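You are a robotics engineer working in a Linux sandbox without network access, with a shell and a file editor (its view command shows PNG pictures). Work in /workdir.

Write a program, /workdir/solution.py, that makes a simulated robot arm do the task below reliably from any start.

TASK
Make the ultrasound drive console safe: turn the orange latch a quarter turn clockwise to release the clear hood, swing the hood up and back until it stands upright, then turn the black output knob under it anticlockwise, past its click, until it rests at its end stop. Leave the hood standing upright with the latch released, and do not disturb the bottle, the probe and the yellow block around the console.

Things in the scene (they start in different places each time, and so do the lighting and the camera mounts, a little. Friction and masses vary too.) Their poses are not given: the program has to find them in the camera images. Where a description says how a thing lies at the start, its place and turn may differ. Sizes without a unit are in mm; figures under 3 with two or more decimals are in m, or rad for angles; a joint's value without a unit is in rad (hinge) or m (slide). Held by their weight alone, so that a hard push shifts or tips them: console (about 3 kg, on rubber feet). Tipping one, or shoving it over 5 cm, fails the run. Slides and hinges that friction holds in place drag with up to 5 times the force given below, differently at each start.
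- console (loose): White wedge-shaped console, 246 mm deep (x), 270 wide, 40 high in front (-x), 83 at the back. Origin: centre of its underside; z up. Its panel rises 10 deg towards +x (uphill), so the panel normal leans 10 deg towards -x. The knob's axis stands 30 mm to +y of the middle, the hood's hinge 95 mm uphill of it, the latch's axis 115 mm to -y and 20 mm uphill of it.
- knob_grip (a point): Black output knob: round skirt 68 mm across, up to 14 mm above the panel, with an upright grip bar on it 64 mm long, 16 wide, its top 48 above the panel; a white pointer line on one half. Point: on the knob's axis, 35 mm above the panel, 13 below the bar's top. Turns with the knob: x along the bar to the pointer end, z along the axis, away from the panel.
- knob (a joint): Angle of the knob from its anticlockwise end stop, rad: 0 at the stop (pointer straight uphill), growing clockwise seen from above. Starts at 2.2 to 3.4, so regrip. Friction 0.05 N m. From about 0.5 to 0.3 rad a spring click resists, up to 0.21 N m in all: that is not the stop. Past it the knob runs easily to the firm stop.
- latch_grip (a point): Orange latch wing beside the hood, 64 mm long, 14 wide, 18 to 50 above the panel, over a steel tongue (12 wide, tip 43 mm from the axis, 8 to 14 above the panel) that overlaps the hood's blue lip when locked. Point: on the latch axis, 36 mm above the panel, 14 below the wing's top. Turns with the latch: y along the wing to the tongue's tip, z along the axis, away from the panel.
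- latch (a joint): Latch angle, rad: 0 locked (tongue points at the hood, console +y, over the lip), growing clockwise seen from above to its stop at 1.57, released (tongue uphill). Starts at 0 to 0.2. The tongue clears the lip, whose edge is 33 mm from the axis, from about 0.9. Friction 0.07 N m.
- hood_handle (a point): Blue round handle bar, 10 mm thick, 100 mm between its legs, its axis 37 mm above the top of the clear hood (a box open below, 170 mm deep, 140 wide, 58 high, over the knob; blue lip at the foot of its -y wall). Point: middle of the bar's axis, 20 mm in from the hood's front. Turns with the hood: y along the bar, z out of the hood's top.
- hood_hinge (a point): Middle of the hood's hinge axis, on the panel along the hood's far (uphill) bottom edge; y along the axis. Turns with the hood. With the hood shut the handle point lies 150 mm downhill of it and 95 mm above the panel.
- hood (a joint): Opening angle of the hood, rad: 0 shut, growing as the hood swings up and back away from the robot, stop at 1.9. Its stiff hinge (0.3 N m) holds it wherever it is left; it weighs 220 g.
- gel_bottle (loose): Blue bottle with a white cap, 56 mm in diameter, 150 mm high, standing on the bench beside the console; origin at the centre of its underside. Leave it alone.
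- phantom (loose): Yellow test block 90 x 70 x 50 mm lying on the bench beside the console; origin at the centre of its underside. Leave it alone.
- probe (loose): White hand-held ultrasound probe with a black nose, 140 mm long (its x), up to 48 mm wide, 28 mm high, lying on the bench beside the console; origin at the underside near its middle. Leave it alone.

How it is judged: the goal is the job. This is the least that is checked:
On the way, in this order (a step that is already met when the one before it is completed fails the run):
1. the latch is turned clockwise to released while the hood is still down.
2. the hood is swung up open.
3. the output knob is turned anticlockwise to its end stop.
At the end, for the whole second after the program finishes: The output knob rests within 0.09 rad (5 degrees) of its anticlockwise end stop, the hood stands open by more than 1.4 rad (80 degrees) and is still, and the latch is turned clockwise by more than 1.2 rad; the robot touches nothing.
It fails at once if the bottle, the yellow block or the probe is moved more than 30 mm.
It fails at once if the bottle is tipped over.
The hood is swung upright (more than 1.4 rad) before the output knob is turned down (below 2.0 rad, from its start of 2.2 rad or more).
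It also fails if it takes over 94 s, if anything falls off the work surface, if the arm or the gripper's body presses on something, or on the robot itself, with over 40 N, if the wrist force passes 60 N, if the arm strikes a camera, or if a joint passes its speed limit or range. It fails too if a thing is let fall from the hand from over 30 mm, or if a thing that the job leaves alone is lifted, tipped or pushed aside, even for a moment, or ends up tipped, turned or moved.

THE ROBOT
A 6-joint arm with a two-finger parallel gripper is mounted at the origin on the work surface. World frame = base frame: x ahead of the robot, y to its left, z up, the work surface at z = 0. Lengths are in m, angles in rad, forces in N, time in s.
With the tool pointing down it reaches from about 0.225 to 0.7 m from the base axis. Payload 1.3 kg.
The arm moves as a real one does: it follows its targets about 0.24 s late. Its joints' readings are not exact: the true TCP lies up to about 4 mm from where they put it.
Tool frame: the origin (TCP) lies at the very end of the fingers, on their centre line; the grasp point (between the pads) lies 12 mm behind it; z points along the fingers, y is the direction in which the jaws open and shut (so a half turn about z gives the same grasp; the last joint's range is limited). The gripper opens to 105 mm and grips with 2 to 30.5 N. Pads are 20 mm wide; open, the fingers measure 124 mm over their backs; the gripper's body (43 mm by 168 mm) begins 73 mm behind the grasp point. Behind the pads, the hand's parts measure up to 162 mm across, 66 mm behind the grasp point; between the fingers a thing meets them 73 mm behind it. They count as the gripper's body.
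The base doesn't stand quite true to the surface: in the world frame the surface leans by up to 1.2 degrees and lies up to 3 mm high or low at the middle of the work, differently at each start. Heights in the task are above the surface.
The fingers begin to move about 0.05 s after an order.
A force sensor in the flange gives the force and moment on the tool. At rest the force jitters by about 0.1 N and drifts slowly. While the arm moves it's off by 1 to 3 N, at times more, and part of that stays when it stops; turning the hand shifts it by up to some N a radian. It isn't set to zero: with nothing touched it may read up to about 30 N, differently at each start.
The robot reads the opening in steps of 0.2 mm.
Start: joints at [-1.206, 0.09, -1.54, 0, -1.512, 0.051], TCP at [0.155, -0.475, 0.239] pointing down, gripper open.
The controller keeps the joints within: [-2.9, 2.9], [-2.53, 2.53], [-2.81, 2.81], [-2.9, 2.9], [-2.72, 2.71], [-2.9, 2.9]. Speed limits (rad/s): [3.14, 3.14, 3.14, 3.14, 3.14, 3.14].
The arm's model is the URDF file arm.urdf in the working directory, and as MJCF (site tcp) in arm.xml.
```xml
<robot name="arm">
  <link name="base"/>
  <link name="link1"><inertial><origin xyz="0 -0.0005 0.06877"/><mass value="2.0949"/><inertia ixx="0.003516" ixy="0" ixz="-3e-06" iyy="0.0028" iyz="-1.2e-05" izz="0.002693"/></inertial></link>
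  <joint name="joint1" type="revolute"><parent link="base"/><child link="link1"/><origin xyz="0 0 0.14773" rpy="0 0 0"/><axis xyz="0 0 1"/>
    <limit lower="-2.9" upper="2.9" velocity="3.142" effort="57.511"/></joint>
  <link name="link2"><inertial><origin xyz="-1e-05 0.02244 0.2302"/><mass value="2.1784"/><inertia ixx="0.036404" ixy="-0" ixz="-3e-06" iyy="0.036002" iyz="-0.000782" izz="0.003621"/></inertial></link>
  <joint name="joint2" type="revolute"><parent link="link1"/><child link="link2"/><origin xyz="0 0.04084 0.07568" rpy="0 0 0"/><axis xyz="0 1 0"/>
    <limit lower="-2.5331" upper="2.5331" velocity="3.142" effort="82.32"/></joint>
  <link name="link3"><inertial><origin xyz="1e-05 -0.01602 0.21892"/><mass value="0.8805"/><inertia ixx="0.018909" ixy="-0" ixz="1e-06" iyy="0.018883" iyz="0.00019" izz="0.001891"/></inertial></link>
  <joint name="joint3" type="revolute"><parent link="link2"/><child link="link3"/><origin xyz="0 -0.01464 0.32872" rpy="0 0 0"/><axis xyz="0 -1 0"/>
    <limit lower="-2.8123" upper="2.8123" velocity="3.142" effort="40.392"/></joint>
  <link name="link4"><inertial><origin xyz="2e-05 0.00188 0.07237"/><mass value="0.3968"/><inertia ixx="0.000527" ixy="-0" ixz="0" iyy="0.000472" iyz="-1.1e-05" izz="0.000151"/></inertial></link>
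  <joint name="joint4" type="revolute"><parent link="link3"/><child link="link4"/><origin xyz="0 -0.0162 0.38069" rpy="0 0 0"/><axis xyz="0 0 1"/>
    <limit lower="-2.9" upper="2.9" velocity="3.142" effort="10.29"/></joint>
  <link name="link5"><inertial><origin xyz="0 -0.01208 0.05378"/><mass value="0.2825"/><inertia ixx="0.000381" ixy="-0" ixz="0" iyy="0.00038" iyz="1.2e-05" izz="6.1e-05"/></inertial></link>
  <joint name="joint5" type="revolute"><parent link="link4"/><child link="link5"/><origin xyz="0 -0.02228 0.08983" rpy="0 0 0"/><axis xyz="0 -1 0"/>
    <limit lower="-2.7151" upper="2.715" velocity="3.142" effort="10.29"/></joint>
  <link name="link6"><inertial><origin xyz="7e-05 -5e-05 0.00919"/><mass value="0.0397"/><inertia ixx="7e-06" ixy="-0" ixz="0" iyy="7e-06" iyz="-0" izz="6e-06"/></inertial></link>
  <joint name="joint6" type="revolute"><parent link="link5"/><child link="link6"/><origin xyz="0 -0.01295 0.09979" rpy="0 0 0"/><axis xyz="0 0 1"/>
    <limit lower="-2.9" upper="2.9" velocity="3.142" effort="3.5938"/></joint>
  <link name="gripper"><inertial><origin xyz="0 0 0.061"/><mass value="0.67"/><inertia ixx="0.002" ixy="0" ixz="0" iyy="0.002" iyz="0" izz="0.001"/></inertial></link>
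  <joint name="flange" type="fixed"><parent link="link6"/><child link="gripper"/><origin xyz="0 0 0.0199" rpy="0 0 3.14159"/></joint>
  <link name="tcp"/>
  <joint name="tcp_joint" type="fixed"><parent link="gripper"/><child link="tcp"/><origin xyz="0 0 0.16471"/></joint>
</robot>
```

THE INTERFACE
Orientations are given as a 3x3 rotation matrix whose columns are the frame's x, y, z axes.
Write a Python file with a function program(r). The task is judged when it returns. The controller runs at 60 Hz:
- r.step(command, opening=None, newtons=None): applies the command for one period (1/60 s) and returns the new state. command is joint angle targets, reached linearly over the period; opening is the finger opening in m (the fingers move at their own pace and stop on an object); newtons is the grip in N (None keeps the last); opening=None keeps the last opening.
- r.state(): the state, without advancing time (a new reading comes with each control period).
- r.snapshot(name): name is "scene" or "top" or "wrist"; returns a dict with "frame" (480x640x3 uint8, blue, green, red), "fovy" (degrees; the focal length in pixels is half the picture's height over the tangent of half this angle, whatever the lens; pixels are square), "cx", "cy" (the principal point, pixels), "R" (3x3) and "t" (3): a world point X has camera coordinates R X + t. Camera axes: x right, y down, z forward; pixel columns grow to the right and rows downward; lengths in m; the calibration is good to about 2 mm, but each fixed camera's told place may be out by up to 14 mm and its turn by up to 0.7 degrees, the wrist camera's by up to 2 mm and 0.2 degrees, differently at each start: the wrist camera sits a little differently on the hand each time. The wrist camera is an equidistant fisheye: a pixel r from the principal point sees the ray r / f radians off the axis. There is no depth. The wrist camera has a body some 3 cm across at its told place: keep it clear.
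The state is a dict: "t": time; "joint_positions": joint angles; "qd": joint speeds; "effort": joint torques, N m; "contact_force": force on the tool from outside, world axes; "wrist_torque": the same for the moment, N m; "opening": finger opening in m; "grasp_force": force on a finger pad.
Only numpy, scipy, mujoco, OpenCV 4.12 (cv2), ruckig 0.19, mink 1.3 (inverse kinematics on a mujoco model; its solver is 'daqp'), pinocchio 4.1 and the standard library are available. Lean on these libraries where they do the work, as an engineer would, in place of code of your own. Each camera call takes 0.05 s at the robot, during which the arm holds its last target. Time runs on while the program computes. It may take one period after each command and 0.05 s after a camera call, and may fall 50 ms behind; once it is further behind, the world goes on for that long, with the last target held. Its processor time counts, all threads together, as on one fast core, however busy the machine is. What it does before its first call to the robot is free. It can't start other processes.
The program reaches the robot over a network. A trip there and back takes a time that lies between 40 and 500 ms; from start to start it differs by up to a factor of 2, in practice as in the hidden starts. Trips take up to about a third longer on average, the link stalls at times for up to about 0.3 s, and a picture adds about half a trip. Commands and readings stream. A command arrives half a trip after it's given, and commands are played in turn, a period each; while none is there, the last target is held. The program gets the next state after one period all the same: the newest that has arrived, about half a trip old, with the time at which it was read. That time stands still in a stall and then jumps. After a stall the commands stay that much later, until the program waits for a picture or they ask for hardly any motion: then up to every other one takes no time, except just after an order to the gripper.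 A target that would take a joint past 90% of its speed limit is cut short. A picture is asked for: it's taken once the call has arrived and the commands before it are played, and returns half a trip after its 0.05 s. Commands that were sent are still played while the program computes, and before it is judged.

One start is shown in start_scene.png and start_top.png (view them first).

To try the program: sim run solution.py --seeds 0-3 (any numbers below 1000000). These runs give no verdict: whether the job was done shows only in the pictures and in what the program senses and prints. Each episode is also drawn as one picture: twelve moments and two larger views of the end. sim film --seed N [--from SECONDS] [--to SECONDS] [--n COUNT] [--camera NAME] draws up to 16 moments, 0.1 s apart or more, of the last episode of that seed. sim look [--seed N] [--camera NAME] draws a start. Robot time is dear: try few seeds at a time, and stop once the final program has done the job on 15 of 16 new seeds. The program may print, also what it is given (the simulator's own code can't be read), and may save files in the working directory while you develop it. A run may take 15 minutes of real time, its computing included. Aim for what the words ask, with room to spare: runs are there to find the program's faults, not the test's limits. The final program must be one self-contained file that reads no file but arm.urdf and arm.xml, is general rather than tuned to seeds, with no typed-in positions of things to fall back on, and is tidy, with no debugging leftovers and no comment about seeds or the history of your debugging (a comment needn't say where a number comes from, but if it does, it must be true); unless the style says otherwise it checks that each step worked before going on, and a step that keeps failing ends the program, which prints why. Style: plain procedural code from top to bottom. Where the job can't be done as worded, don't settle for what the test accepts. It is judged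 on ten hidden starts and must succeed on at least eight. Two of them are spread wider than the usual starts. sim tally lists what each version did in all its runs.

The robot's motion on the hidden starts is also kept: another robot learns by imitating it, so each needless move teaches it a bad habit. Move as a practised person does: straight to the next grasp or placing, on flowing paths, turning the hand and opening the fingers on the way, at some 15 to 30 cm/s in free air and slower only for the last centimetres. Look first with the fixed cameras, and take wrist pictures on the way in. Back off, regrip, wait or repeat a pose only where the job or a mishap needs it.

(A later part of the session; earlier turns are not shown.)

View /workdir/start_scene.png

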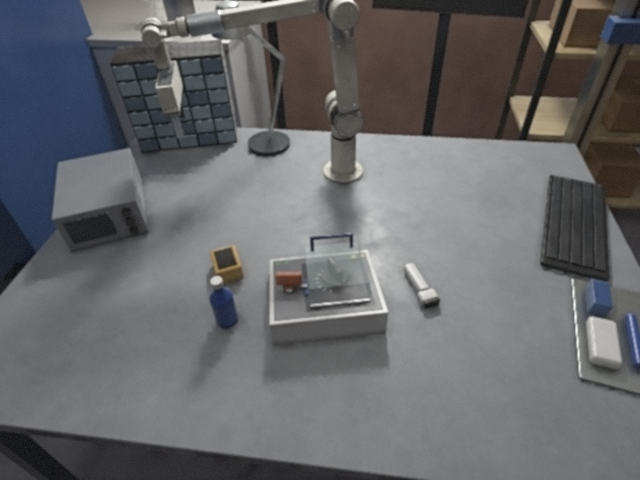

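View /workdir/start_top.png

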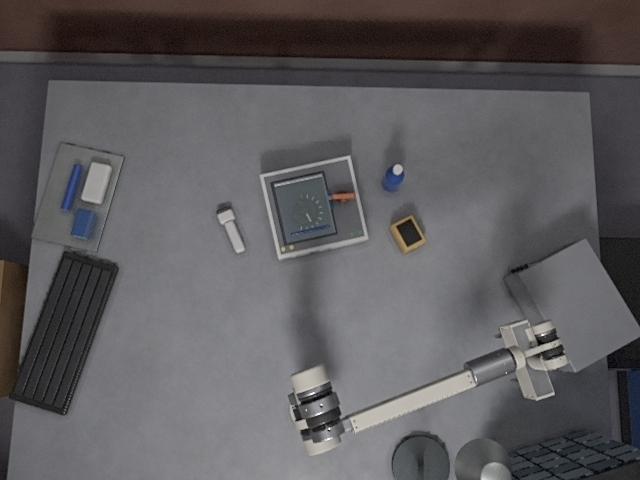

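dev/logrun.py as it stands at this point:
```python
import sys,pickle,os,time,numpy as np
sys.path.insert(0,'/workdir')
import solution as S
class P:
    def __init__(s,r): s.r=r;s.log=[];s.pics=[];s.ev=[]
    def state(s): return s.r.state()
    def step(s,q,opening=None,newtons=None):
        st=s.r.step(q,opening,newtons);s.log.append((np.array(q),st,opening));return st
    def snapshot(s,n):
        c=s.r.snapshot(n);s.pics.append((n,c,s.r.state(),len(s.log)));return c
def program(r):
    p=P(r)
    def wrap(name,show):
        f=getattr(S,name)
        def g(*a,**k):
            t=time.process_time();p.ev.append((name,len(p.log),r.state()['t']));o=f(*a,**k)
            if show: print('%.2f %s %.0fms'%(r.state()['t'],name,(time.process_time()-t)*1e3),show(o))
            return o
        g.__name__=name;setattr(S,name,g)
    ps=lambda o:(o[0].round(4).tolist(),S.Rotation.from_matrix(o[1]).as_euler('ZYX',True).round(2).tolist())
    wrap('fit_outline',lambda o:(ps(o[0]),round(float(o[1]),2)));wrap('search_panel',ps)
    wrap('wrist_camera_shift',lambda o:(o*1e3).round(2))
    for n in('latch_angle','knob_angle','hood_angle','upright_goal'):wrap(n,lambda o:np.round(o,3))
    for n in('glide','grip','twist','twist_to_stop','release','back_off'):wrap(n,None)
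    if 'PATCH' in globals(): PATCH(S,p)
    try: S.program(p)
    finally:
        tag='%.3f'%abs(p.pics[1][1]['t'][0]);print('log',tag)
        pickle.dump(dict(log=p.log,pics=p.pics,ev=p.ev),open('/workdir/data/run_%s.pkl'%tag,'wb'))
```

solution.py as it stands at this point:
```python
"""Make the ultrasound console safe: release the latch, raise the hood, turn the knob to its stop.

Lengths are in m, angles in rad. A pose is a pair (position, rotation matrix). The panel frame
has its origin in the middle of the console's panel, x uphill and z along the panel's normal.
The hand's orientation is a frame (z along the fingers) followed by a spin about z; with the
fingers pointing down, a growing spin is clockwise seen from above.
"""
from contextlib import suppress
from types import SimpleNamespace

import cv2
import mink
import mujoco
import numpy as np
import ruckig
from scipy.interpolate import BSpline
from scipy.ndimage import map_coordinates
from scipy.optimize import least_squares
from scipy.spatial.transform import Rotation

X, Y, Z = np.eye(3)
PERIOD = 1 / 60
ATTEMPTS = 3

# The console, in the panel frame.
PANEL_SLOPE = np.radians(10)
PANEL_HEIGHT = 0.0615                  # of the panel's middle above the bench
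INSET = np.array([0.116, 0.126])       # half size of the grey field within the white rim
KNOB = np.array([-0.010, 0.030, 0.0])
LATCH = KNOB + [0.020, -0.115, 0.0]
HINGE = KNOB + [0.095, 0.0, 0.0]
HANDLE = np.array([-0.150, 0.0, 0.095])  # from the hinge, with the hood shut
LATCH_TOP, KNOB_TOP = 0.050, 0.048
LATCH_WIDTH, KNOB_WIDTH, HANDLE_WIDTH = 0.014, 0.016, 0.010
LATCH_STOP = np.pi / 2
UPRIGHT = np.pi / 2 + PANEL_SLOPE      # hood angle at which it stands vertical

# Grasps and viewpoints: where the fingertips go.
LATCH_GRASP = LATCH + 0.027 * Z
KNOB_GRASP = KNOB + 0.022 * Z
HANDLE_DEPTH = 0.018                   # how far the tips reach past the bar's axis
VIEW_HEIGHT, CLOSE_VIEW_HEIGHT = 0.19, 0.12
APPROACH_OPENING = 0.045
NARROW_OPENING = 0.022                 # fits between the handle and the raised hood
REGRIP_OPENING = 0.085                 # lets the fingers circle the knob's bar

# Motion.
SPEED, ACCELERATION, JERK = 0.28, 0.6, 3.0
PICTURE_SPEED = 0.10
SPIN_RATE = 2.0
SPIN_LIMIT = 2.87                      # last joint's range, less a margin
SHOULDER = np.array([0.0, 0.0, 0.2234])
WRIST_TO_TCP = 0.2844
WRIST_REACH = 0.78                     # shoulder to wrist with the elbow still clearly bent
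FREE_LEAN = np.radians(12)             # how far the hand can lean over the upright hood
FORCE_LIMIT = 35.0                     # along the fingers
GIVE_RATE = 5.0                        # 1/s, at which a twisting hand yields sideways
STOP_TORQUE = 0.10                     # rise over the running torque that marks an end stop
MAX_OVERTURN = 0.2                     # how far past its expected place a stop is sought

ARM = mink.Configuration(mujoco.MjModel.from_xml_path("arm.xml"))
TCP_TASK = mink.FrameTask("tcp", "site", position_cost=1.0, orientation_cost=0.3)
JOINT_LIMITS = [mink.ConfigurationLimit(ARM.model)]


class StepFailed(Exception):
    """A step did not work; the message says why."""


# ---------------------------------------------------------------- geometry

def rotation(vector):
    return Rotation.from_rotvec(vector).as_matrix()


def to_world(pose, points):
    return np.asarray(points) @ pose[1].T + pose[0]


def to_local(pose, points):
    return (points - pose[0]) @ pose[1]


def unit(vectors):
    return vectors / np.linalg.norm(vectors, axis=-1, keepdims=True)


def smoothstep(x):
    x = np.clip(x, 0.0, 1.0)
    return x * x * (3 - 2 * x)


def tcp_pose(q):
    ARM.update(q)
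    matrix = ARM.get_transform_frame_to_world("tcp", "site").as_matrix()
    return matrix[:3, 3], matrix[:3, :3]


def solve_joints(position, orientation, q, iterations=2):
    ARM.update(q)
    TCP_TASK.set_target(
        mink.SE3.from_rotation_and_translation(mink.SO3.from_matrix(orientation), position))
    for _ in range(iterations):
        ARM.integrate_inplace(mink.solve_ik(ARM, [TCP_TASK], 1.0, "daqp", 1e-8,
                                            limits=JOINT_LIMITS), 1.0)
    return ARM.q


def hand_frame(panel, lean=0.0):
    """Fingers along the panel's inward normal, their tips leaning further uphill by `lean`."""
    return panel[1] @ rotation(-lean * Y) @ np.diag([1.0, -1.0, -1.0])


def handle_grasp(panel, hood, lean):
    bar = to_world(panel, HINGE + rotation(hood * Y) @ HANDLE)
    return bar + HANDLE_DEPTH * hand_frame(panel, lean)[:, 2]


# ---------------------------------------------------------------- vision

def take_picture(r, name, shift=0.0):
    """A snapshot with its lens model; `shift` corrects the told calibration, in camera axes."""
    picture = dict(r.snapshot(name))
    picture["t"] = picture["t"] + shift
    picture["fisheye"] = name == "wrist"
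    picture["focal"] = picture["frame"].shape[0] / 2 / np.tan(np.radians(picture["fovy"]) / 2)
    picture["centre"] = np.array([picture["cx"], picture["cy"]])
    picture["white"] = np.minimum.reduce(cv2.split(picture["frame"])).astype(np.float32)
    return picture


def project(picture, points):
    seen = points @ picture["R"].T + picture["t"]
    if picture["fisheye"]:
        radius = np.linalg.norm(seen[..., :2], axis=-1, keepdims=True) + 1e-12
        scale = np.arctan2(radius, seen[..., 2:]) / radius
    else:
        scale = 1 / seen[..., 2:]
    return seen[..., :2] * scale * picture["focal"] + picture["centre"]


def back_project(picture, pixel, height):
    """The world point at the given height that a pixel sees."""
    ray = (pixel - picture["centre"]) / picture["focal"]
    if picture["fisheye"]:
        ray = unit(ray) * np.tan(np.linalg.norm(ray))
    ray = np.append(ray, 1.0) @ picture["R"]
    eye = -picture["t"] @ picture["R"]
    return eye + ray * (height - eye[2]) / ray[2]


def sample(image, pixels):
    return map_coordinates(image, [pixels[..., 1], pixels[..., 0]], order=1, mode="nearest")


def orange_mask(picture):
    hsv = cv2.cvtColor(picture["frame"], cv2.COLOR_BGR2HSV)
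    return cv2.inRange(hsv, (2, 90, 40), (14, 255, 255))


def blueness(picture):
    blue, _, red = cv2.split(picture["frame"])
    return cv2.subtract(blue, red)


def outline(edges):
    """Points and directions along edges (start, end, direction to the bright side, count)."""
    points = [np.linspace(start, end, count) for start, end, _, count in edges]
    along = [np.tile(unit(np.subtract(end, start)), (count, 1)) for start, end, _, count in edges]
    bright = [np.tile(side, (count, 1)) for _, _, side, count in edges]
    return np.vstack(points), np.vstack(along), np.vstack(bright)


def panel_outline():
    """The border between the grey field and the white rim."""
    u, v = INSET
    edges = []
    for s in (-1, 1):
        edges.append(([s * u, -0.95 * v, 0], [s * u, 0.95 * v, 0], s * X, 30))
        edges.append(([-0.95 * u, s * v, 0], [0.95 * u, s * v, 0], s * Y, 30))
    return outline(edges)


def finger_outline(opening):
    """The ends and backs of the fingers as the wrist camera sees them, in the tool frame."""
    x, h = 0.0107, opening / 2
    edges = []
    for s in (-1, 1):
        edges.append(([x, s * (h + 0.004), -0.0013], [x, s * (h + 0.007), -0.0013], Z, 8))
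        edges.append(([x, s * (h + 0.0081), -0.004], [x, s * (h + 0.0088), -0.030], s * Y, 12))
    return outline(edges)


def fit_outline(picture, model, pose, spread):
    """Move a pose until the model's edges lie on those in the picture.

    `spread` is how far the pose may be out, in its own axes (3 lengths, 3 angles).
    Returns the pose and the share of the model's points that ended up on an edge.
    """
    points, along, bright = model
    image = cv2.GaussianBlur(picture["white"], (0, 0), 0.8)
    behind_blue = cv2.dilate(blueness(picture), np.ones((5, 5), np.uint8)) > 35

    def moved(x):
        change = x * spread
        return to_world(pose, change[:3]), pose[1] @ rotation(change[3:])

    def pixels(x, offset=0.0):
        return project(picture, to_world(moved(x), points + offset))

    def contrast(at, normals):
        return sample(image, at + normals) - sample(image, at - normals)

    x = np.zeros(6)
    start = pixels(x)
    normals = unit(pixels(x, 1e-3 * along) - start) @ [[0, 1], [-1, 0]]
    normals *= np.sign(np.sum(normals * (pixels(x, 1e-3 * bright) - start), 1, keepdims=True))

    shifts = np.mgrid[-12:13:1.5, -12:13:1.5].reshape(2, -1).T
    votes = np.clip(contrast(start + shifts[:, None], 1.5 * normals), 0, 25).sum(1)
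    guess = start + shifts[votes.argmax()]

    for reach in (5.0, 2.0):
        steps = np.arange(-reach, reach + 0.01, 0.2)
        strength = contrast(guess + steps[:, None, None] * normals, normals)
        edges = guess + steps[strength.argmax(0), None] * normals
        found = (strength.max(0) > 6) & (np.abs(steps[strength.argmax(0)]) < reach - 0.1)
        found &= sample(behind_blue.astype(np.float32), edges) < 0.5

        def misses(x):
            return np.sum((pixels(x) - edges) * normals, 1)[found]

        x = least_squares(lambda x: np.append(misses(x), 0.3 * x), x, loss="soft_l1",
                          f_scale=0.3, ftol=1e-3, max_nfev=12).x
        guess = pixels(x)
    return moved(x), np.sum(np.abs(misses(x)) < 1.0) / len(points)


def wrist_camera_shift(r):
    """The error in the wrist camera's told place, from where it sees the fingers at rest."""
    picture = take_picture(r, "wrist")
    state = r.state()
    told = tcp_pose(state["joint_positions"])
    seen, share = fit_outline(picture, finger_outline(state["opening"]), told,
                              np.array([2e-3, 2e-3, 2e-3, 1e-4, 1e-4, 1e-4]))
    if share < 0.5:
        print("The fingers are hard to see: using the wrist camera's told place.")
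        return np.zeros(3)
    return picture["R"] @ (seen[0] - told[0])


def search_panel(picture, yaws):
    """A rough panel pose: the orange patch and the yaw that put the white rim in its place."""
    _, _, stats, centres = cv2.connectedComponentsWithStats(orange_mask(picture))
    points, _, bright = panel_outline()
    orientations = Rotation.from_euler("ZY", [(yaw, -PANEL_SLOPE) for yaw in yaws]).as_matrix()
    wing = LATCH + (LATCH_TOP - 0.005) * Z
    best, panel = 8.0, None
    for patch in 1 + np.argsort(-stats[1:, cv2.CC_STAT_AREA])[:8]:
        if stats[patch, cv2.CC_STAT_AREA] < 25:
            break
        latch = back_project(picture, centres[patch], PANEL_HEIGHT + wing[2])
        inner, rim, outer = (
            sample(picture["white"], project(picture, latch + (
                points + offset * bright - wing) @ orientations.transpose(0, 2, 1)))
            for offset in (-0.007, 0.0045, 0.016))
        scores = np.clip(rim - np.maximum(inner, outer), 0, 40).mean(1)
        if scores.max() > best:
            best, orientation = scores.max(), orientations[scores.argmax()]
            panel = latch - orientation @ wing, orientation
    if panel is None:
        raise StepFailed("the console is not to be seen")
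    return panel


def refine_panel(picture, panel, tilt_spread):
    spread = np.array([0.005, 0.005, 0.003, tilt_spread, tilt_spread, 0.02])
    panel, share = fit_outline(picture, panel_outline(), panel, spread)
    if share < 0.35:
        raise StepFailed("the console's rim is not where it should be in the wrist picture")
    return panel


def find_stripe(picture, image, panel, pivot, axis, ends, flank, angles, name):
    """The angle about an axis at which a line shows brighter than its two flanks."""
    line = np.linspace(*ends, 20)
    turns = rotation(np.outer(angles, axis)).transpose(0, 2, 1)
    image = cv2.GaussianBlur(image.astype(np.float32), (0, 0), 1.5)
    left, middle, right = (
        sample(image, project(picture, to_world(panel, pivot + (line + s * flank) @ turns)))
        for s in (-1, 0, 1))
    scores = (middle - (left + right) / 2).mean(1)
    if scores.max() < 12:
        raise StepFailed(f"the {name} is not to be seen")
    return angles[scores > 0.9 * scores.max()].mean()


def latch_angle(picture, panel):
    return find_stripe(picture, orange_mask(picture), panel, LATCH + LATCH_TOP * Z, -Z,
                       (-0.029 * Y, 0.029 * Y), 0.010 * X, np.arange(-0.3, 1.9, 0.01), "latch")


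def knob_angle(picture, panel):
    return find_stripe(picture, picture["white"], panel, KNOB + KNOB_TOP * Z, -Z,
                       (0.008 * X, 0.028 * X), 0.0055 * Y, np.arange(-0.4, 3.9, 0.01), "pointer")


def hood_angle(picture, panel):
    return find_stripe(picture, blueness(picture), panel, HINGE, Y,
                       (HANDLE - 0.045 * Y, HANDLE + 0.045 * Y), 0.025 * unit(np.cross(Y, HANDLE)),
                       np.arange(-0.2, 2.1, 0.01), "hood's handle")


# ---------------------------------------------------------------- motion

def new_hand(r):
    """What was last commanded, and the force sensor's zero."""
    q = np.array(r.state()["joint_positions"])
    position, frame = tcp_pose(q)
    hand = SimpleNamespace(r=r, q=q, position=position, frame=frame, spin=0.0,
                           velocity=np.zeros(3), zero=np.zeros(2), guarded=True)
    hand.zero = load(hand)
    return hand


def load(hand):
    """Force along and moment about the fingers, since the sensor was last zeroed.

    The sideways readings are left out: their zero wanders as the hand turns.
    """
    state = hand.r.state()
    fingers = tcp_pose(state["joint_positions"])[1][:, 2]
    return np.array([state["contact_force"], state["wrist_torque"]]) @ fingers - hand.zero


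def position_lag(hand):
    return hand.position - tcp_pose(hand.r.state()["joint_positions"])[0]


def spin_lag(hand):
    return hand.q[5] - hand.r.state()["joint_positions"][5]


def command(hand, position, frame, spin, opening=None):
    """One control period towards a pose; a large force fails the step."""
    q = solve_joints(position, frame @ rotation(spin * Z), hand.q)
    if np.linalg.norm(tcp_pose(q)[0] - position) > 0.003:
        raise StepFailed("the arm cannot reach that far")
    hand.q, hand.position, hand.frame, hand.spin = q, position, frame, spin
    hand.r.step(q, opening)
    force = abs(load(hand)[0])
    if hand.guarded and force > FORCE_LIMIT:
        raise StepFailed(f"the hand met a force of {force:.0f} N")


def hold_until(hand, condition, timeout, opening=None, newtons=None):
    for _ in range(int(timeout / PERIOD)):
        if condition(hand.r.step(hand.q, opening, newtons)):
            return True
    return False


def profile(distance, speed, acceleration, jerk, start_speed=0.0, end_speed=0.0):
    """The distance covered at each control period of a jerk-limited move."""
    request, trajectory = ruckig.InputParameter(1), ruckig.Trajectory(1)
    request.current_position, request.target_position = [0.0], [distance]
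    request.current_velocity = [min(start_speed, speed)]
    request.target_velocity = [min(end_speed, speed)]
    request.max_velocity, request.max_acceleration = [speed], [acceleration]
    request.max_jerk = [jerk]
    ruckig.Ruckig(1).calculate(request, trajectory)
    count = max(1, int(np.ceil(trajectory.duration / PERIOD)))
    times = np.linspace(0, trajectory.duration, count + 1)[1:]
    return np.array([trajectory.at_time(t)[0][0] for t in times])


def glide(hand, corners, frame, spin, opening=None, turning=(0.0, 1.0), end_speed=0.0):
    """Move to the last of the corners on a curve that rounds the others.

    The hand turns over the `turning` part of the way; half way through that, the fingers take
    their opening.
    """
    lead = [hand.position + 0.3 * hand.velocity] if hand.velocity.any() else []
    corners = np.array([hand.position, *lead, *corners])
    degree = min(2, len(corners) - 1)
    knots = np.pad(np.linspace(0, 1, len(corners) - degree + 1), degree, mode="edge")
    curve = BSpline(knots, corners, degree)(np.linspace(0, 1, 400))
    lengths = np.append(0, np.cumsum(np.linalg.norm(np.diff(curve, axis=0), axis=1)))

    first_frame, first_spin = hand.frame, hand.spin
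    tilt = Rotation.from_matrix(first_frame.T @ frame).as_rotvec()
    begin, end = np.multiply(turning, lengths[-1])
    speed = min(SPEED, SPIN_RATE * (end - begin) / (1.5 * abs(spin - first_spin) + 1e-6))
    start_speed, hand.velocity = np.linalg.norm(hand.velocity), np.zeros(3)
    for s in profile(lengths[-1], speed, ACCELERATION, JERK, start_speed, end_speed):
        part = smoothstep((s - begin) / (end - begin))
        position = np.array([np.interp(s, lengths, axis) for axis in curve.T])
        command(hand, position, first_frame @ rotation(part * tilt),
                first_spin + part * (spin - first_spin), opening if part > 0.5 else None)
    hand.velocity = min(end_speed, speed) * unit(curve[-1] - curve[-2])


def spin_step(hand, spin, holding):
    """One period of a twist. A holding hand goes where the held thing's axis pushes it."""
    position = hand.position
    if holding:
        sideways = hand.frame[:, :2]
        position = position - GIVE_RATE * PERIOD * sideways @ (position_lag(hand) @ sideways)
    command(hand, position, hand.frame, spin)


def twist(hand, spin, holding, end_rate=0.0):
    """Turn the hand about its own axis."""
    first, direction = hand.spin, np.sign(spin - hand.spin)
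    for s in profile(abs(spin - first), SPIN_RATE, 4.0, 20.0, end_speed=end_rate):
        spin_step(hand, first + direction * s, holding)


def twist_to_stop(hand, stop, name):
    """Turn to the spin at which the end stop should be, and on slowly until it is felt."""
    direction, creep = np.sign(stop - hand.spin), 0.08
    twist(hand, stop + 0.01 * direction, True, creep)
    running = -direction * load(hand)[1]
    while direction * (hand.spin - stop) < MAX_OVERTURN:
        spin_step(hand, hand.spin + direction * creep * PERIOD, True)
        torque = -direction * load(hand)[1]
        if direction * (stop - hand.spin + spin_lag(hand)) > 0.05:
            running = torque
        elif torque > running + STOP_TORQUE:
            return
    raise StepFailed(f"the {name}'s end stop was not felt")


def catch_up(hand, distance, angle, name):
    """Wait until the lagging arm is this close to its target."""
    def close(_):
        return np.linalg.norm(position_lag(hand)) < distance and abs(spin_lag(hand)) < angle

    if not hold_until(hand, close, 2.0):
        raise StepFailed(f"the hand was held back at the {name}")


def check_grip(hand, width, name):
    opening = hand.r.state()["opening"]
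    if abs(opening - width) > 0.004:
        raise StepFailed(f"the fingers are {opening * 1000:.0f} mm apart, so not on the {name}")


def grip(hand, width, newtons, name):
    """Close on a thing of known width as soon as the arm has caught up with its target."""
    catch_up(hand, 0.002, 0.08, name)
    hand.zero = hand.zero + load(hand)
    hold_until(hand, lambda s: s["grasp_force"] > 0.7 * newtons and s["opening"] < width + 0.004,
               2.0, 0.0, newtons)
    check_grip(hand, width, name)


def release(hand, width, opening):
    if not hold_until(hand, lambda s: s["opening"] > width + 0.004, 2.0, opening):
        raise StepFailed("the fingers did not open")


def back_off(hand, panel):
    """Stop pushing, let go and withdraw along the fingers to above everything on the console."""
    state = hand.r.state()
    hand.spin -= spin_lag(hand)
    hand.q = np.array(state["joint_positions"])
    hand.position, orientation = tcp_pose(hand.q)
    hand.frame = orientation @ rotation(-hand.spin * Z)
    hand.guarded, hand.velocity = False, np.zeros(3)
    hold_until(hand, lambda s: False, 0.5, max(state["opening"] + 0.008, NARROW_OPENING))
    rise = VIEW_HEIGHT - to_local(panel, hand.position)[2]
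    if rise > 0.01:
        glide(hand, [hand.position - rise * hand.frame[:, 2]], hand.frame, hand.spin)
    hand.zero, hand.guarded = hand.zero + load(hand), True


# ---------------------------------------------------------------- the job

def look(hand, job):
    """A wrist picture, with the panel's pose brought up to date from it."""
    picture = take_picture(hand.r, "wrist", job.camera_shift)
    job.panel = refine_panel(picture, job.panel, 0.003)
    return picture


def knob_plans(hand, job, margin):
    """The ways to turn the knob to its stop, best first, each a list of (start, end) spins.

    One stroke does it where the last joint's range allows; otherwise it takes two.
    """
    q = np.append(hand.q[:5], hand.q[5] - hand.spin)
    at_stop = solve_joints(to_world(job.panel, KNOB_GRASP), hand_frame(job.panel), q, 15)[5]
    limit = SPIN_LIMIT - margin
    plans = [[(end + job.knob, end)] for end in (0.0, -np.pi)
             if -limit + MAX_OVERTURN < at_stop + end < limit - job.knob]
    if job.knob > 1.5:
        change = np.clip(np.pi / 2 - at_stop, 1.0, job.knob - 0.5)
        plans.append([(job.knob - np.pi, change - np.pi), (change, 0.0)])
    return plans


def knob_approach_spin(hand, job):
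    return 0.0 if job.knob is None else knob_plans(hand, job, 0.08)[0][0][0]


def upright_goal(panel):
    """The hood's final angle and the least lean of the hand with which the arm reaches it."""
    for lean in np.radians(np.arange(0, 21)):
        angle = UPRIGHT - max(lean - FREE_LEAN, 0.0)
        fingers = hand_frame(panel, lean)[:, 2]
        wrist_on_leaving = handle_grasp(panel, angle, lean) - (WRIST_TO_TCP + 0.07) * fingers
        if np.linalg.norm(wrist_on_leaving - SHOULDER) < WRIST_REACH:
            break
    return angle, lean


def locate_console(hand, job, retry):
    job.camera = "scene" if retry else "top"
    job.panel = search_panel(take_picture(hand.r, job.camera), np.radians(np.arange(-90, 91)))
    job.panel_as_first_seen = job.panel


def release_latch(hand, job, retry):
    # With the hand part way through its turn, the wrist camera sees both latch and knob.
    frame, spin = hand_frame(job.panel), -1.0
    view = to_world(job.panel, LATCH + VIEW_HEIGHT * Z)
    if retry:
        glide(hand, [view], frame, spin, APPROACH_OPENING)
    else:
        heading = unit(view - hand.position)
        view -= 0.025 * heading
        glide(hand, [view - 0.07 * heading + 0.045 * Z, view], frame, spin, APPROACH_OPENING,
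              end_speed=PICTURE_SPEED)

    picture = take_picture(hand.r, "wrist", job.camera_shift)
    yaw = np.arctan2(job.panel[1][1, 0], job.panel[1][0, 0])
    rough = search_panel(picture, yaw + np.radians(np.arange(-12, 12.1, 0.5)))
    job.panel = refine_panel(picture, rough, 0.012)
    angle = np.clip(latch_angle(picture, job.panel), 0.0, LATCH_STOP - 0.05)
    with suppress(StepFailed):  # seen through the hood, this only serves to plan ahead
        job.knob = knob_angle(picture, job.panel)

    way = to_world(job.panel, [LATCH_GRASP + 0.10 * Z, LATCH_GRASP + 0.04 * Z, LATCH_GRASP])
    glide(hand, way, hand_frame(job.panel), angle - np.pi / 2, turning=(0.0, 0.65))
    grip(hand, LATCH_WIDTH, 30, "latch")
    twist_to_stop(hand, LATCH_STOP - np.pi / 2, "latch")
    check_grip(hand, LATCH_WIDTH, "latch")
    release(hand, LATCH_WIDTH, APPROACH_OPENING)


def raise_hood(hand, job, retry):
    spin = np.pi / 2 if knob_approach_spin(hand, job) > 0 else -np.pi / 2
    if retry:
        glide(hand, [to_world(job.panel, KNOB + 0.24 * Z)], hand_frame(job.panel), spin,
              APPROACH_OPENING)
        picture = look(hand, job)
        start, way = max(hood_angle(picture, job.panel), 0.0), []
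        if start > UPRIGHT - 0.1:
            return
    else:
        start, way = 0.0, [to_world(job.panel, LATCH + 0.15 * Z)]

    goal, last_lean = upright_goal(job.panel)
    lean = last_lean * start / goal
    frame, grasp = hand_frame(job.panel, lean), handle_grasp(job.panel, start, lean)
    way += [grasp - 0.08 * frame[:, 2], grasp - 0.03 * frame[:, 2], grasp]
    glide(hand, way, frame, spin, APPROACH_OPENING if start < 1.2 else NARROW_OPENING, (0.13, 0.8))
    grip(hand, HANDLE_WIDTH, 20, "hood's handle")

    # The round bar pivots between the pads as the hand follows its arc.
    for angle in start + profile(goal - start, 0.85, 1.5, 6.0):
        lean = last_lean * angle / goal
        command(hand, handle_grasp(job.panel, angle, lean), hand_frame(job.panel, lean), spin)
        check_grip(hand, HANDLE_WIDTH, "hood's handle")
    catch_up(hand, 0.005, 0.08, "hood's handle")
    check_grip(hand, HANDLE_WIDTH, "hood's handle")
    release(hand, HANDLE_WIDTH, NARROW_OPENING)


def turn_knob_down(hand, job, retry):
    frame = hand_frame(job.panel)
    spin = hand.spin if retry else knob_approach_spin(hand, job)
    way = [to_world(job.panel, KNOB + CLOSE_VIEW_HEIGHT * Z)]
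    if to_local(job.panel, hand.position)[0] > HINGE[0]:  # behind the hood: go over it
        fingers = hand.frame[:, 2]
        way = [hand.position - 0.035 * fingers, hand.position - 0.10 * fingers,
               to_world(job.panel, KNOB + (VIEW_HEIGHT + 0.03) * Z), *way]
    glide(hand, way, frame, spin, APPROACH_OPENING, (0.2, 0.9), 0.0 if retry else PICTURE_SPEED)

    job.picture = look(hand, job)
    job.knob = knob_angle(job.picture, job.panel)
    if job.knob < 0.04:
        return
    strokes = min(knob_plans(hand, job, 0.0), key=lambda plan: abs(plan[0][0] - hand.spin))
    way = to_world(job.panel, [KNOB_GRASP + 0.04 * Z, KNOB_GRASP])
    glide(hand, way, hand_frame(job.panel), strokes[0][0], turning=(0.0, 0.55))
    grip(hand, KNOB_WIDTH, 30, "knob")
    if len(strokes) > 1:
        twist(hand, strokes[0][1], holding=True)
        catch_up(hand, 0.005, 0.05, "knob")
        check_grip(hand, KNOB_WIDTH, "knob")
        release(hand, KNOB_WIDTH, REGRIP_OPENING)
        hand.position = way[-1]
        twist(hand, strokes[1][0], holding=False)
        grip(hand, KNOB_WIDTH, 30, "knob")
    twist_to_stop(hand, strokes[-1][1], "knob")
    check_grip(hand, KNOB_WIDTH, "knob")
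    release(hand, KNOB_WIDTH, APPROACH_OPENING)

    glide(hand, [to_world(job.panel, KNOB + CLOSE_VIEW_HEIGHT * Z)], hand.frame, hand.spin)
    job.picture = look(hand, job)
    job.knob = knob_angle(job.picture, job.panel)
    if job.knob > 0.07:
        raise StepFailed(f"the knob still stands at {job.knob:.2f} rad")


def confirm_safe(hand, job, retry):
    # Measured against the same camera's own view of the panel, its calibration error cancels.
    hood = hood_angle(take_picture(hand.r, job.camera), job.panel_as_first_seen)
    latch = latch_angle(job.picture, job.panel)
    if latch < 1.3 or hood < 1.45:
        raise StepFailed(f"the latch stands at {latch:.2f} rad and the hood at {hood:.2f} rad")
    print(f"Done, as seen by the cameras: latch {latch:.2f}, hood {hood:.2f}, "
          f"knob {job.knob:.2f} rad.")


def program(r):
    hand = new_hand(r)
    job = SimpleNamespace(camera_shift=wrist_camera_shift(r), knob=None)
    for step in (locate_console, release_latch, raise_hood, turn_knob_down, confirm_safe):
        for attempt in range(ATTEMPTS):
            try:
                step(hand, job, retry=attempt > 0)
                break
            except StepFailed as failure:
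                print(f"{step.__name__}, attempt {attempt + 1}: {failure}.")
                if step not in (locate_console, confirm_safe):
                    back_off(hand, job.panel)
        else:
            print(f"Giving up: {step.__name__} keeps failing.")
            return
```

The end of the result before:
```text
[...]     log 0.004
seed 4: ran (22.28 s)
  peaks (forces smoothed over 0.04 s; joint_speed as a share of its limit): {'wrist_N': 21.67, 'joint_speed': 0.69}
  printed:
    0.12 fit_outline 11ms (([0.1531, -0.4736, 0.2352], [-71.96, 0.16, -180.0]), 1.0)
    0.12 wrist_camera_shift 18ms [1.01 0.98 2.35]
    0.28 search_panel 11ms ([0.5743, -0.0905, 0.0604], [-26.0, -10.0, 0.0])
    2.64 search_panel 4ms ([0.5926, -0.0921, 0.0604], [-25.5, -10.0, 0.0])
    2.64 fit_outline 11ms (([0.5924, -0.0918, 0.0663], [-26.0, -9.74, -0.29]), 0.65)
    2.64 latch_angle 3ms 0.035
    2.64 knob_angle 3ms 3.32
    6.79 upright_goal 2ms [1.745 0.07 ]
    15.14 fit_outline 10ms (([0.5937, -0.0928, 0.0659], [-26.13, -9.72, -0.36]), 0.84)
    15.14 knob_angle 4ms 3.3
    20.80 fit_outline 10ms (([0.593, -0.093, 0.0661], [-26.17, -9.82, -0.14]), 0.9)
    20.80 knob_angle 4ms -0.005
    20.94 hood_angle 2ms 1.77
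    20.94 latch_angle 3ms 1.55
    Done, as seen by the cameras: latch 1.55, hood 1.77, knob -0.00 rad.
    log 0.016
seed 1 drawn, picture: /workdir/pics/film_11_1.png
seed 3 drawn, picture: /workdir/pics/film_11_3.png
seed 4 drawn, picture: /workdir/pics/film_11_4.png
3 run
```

```bash
cd /workdir; python dev/plot.py 0.036 0.016; python - <<'E'
import sys,pickle,numpy as np
sys.path.insert(0,'.');import solution as S
np.set_printoptions(precision=1,suppress=True,linewidth=170)
for tag,yaw in(('0.036',-3.4),('0.004',15.3),('0.016',-26.1)):
    Rp=S.Rotation.from_euler('ZY',[yaw,-10],True).as_matrix()
    d=pickle.load(open('data/run_%s.pkl'%tag,'rb'));L=d['log']
    P=[S.tcp_pose(s['joint_positions']) for q,s,o in L];R=np.array([p[1] for p in P])
    F=np.array([s['contact_force'] for q,s,o in L]);free=np.array([s['opening']>.02 for q,s,o in L])
    A=np.concatenate([R,np.tile(np.eye(3),(len(R),1,1))],2)
    x=np.linalg.lstsq(A[free].reshape(-1,6),F[free].ravel(),rcond=None)[0];res=(F-A@x)@Rp
    print(tag,'free max',abs(res[free]).max(0))
    st=np.where(free[:-1]&~free[1:])[0];en=np.where(~free[:-1]&free[1:])[0]
    for a,b in zip(st,en):
        p0=S.tcp_pose(L[a][0])[0];print(' grip, peak',np.linalg.norm(res[a:b],axis=1).max().round(1))
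        for k in np.linspace(a+3,b-8,7).astype(int): print('   q6 %.2f'%L[k][1]['joint_positions'][5],'F',res[k],'meas',(P[k][0]-p0)@Rp*1e3,'cmd',(S.tcp_pose(L[k][0])[0]-p0)@Rp*1e3)
E
```

View /workdir/pics/a.png

```text
0.036 free max [2.8 1.7 2.3]
 grip, peak 17.2
   q6 -1.47 F [-10.8   1.4  13.4] meas [-1.4  0.1  0.1] cmd [0. 0. 0.]
   q6 -1.46 F [-6.4  0.9  9.8] meas [-1.3  0.1  0.2] cmd [-1.1  0.   0. ]
   q6 -1.33 F [-5.9  0.1 10.8] meas [-1.2  0.   0.1] cmd [-1.2  0.   0. ]
   q6 -0.89 F [-3.6 -1.7  8.9] meas [-0.6 -0.2  0.2] cmd [-0.9 -0.   0. ]
   q6 -0.36 F [-2.2 -3.1  7.9] meas [-0.2 -0.8  0.2] cmd [-0.5 -0.4  0. ]
   q6 -0.02 F [-0.8 -1.6  6.4] meas [-0.1 -1.3  0.2] cmd [-0.2 -1.  -0. ]
   q6 0.06 F [-0.6 -0.7  6.8] meas [-0.1 -1.4  0.2] cmd [-0.1 -1.3 -0. ]
 grip, peak 20.2
   q6 1.92 F [-16.5   1.   11.7] meas [-1.5 -0.   0. ] cmd [0. 0. 0.]
   q6 1.92 F [-1.9  0.5  0.3] meas [-1.5  0.   0.2] cmd [11.3 -0.  15.5]
   q6 1.89 F [-11.5  -1.5   2.9] meas [28.1  0.2 34.5] cmd [66.5 -0.1 60.8]
   q6 1.85 F [-8.4 -1.9  6.9] meas [97.9  0.3 75.9] cmd [140.8  -0.2  81. ]
   q6 1.82 F [-4.6 -2.5  5.2] meas [174.5   0.1  83.7] cmd [216.7  -0.1  67.9]
   q6 1.79 F [-3.7 -0.7  4.2] meas [244.2  -0.1  58.4] cmd [265.8  -0.   37.5]
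   q6 1.78 F [-1.2 -1.5  6.2] meas [270.3  -0.1  37.5] cmd [269.9  -0.   33.8]
 grip, peak 23.1
   q6 2.77 F [-3.2  2.7  3.6] meas [0.  0.3 0.4] cmd [0. 0. 0.]
   q6 2.75 F [-3.1  3.6  4.1] meas [0.  0.3 0.4] cmd [0.  0.2 0. ]
   q6 2.45 F [-6.5  4.8  7.9] meas [-0.2  0.4  0.4] cmd [-0.   0.3  0. ]
   q6 1.76 F [-8.9  3.8  9.9] meas [-0.8  0.6  0.3] cmd [-0.4  0.5  0. ]
   q6 1.05 F [-10.3   3.   15.6] meas [-1.3  0.3  0.3] cmd [-1.   0.4  0. ]
   q6 0.48 F [-10.5  -0.8  19.3] meas [-1.5 -0.1  0.2] cmd [-1.4  0.1  0. ]
   q6 0.31 F [-9.4 -1.1 17.7] meas [-1.6 -0.3  0.2] cmd [-1.5 -0.2  0. ]
0.004 free max [1.6 2.1 2.2]
 grip, peak 19.2
   q6 -2.02 F [-8.8  0.2 10.3] meas [-1.3  0.1  0.2] cmd [-0.1  0.  -0. ]
   q6 -2.02 F [-8.4  0.4 10.3] meas [-1.4  0.1  0.2] cmd [-1.1  0.1 -0. ]
   q6 -1.90 F [-7.  -0.1 11. ] meas [-1.3  0.1  0.1] cmd [-1.3  0.1 -0. ]
   q6 -1.47 F [-5.8  0.1 11.6] meas [-1.2  0.   0.2] cmd [-1.3  0.1 -0. ]
   q6 -0.95 F [-6.4 -1.2 11. ] meas [-1.  -0.1  0.2] cmd [-1.1 -0.  -0. ]
   q6 -0.65 F [-5.5 -0.9 10.3] meas [-1.  -0.2  0.2] cmd [-1.  -0.2 -0. ]
   q6 -0.58 F [-5.8 -1.7  9.7] meas [-1.  -0.3  0.2] cmd [-1.  -0.2 -0. ]
 grip, peak 23.5
   q6 1.14 F [-12.4   0.8   8.5] meas [-0.6 -0.1  0.2] cmd [0. 0. 0.]
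   q6 1.14 F [-3.8 -3.1  2.4] meas [-1.5 -0.   0.1] cmd [10.7  0.  15.9]
   q6 1.17 F [-16.3  -0.7   8.4] meas [23.6  0.1 33.4] cmd [66.6  0.2 64.3]
   q6 1.23 F [-6.8  0.4  7.4] meas [97.   0.1 79.4] cmd [142.9   0.2  86.1]
   q6 1.27 F [-3.4  0.   3.7] meas [164.    0.3  86.7] cmd [218.9   0.2  73.5]
   q6 1.31 F [-2.6 -0.8  2. ] meas [237.2   0.5  64.3] cmd [266.1   0.1  45.2]
   q6 1.33 F [-2.1  0.2  1.2] meas [266.8   0.5  43.8] cmd [268.6   0.1  43. ]
 grip, peak 25.9
   q6 2.61 F [-3.5  1.8  5.1] meas [0.1 0.5 0.3] cmd [0. 0. 0.]
   q6 2.59 F [-3.2  3.4  5.8] meas [0.1 0.5 0.3] cmd [0.1 0.5 0. ]
   q6 2.20 F [-6.2  3.8  9.8] meas [0.1 0.8 0.3] cmd [0.1 0.7 0. ]
   q6 1.41 F [-8.2  6.  15.2] meas [-0.5  1.2  0.2] cmd [-0.2  1.1 -0. ]
   q6 0.54 F [-11.    4.6  20.3] meas [-1.2  1.1  0.1] cmd [-0.9  1.1 -0. ]
   q6 -0.15 F [-11.1   1.   19.5] meas [-1.4  0.6  0.1] cmd [-1.3  0.8 -0. ]
   q6 -0.39 F [-9.5  1.3 18.1] meas [-1.4  0.4  0.1] cmd [-1.4  0.5 -0. ]
0.016 free max [1.9 1.8 2.2]
 grip, peak 16.5
   q6 -1.29 F [-9.8  2.9  8.8] meas [-1.3  0.   0.1] cmd [0. 0. 0.]
   q6 -1.29 F [-8.2  2.3  9.9] meas [-1.3 -0.   0.1] cmd [-1.1 -0.   0. ]
   q6 -1.16 F [-5.6  1.5 11.2] meas [-1.2 -0.   0. ] cmd [-1.3 -0.   0. ]
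   q6 -0.65 F [-2.5 -0.1  8.6] meas [-0.4 -0.3  0.1] cmd [-0.8 -0.1  0. ]
   q6 -0.07 F [-0.7 -2.4  6.5] meas [ 0.1 -1.1  0.1] cmd [-0.2 -0.6  0. ]
   q6 0.21 F [-1.1 -1.6  7.1] meas [ 0.2 -1.6  0.1] cmd [ 0.1 -1.3  0. ]
   q6 0.26 F [-1.  -0.7  7. ] meas [ 0.2 -1.7  0.1] cmd [ 0.2 -1.6  0. ]
 grip, peak 16.5
   q6 2.09 F [-12.3   0.6  10. ] meas [-0.9  0.1  0.2] cmd [0. 0. 0.]
   q6 2.09 F [-3.6  1.1  0.3] meas [-1.8  0.1  0.2] cmd [12.3  0.1 16.9]
   q6 2.06 F [-13.1  -0.7   1.7] meas [29.8  0.6 36.2] cmd [73.3  0.4 64.5]
   q6 2.01 F [-10.8  -2.7   7.2] meas [105.5   0.9  78.9] cmd [153.7   0.7  81.9]
   q6 1.95 F [-6.4 -2.4  7.2] meas [187.    0.7  83.4] cmd [231.    0.7  62.7]
   q6 1.91 F [-5.3 -1.6  4.5] meas [256.    0.3  52.6] cmd [270.2   0.6  35.8]
   q6 1.90 F [-4.7 -1.3  4.9] meas [271.7   0.2  39.5] cmd [271.    0.6  35. ]
 grip, peak 21.7
   q6 0.63 F [-3.5 -2.5  6. ] meas [ 0.1 -0.9  0.4] cmd [ 0.  -0.1  0. ]
   q6 0.59 F [-3.9 -1.7  6.1] meas [ 0.1 -0.9  0.4] cmd [ 0.1 -0.9  0. ]
   q6 0.05 F [-3.9  1.4  6.1] meas [ 0.  -0.5  0.4] cmd [ 0.1 -0.7  0. ]
   q6 -0.88 F [-8.6  2.  10.8] meas [-0.5 -0.   0.3] cmd [-0.2 -0.2  0. ]
   q6 -1.81 F [-10.4  -0.2  14.7] meas [-1.3 -0.1  0.3] cmd [-0.9 -0.   0. ]
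   q6 -2.53 F [-10.   -2.7  16.4] meas [-1.7 -0.6  0.3] cmd [-1.5 -0.4  0. ]
   q6 -2.68 F [-7.3 -2.1 14.4] meas [-1.7 -0.8  0.3] cmd [-1.7 -0.7  0. ]
```

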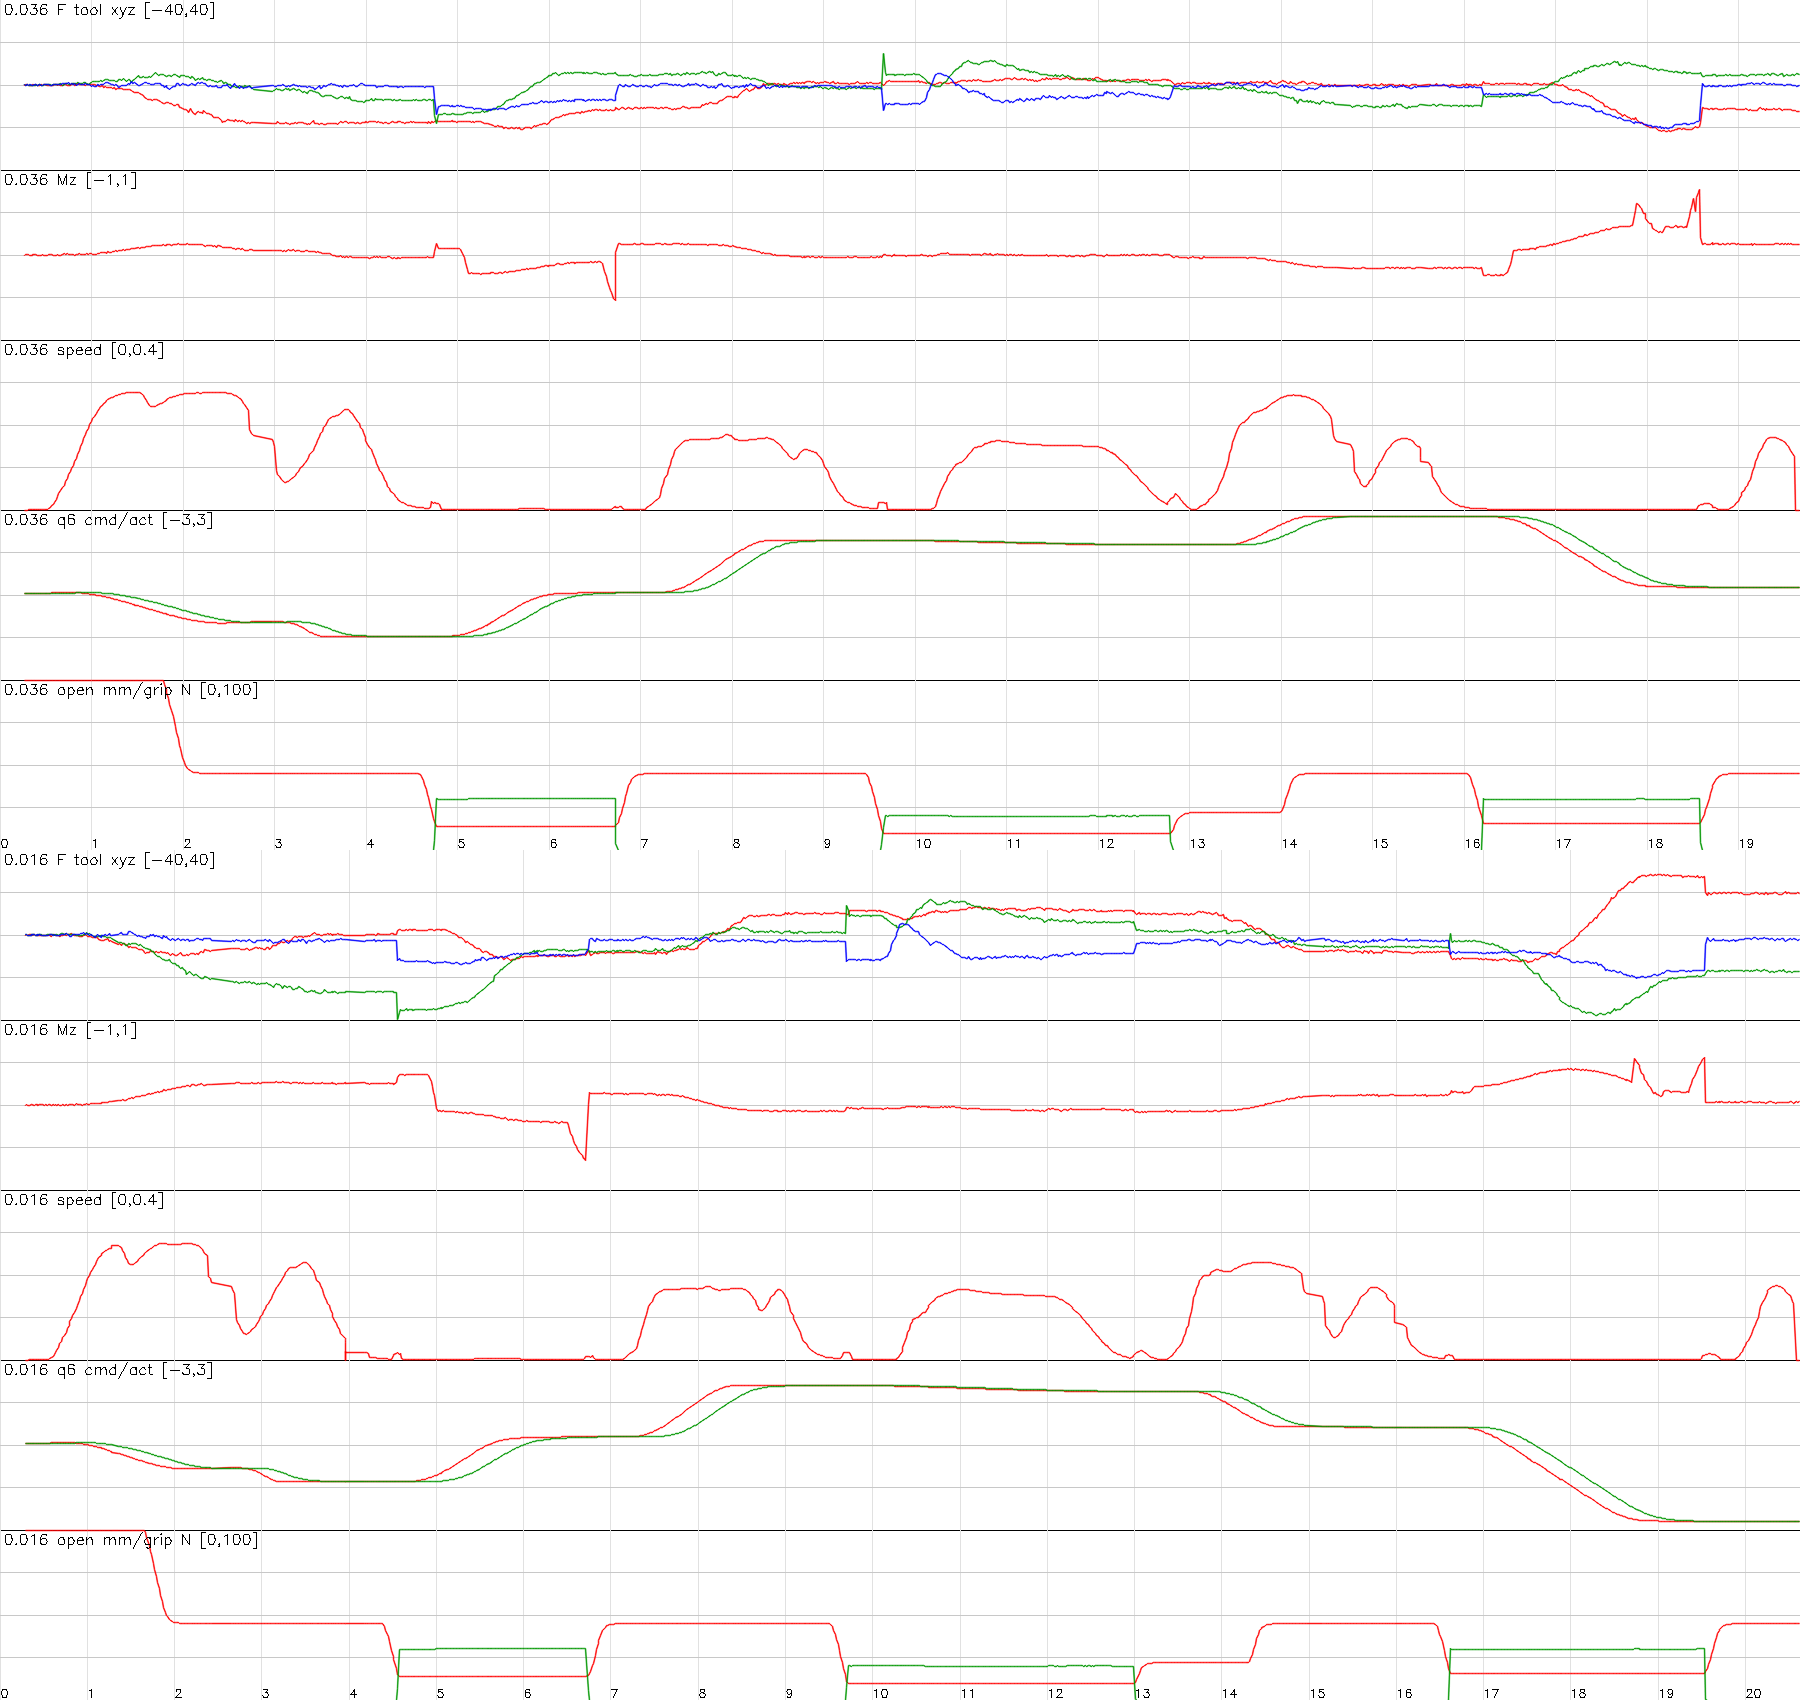

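```bash
cd /workdir; python - <<'E'
s=open('solution.py').read()
def rep(a,b):
    global s
    assert s.count(a)==1,(s.count(a),a);s=s.replace(a,b)
rep("KNOB = np.array([-0.010, 0.030, 0.0])","KNOB = np.array([-0.0111, 0.030, 0.0])")
rep('''    position = hand.position
    if holding:
        sideways = hand.frame[:, :2]
        position = position - GIVE_RATE * PERIOD * sideways @ (position_lag(hand) @ sideways)
    command(hand, position, hand.frame, spin)
''','''    give = GIVE_RATE * PERIOD * position_lag(hand) if holding else 0.0
    command(hand, hand.position - give, hand.frame, spin)
''')
rep("at which a twisting hand yields sideways","at which a twisting hand gives way")
open('solution.py','w').write(s)
E
cat dev/logrun.py > dev/faults.py; cat >> dev/faults.py <<'E'
def PATCH(S,p):
    once=set();tts=S.twist_to_stop;cg=S.check_grip;n=[0]
    def twist_to_stop(h,stop,name):
        if name not in once:
            once.add(name);S.twist(h,(h.spin+stop)/2,True);raise S.StepFailed('INJECTED half turn')
        tts(h,stop,name)
    def check_grip(h,w,name):
        if w==S.HANDLE_WIDTH:
            n[0]+=1
            if n[0]==75: raise S.StepFailed('INJECTED lost handle')
        cg(h,w,name)
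    S.twist_to_stop=twist_to_stop;S.check_grip=check_grip
E
sim run dev/logrun.py --seeds 3,5 | grep -v -e _angle -e search -e outline; sim run dev/faults.py --seeds 6
```

```text
seed 3: ran (22.02 s)
  peaks (forces smoothed over 0.04 s; joint_speed as a share of its limit): {'wrist_N': 15.89, 'joint_speed': 0.64}
  printed:
    0.12 wrist_camera_shift 14ms [ 0.97  1.91 -0.12]
    6.41 upright_goal 2ms [1.745 0.   ]
    Done, as seen by the cameras: latch 1.59, hood 1.75, knob -0.01 rad.
    log 0.004
seed 5: ran (30.23 s)
  peaks (forces smoothed over 0.04 s; joint_speed as a share of its limit): {'wrist_N': 10.87, 'joint_speed': 0.64}
  printed:
    0.11 wrist_camera_shift 18ms [1.32 0.23 1.26]
    6.88 upright_goal 2ms [1.745 0.157]
    raise_hood, attempt 1: the hand was held back at the hood's handle.
    Done, as seen by the cameras: latch 1.58, hood 1.77, knob -0.01 rad.
    log 0.009
seed 3 drawn, picture: /workdir/pics/film_13_3.png
seed 5 drawn, picture: /workdir/pics/film_13_5.png
2 run
seed 6: ran (36.68 s)
  peaks (forces smoothed over 0.04 s; joint_speed as a share of its limit): {'wrist_N': 13.08, 'joint_speed': 0.64}
  printed:
    0.10 fit_outline 10ms (([0.1526, -0.4733, 0.2386], [-71.96, 0.16, 180.0]), 1.0)
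    0.10 wrist_camera_shift 16ms [ 1.47  2.37 -0.7 ]
    0.27 search_panel 33ms ([0.5376, -0.1372, 0.0606], [3.0, -10.0, 0.0])
    2.61 search_panel 4ms ([0.5437, -0.1307, 0.0606], [1.5, -10.0, 0.0])
    2.61 fit_outline 10ms (([0.5416, -0.1302, 0.0639], [1.63, -9.56, 0.12]), 0.68)
    2.61 latch_angle 3ms 0.165
    2.61 knob_angle 3ms 2.435
    release_latch, attempt 1: INJECTED half turn.
    7.53 search_panel 3ms ([0.5421, -0.1298, 0.0606], [3.13, -10.0, -0.0])
    7.53 fit_outline 11ms (([0.541, -0.1313, 0.0644], [2.0, -8.97, 1.36]), 0.68)
    7.53 latch_angle 3ms 0.83
    7.53 knob_angle 3ms 2.515
    11.25 upright_goal 2ms [1.745 0.   ]
    raise_hood, attempt 1: INJECTED lost handle.
    18.07 fit_outline 10ms (([0.5412, -0.1295, 0.0635], [1.67, -9.81, 0.46]), 0.96)
    18.07 hood_angle 2ms 0.36
    18.07 upright_goal 0ms [1.745 0.   ]
    24.64 fit_outline 11ms (([0.55, -0.1295, 0.0641], [1.18, -9.65, 0.36]), 0.91)
    24.64 knob_angle 4ms 2.44
    turn_knob_down, attempt 1: INJECTED half turn.
    30.30 fit_outline 10ms (([0.5498, -0.1296, 0.0644], [1.17, -9.65, 0.33]), 0.81)
    30.30 knob_angle 4ms 1.24
    35.25 fit_outline 9ms (([0.5497, -0.1295, 0.0646], [1.17, -9.68, 0.35]), 0.88)
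    35.25 knob_angle 4ms -0.025
    35.37 hood_angle 3ms 1.77
    35.37 latch_angle 3ms 1.585
    Done, as seen by the cameras: latch 1.59, hood 1.77, knob -0.02 rad.
    log 0.017
seed 6 drawn, picture: /workdir/pics/film_14_6.png
1 run
```

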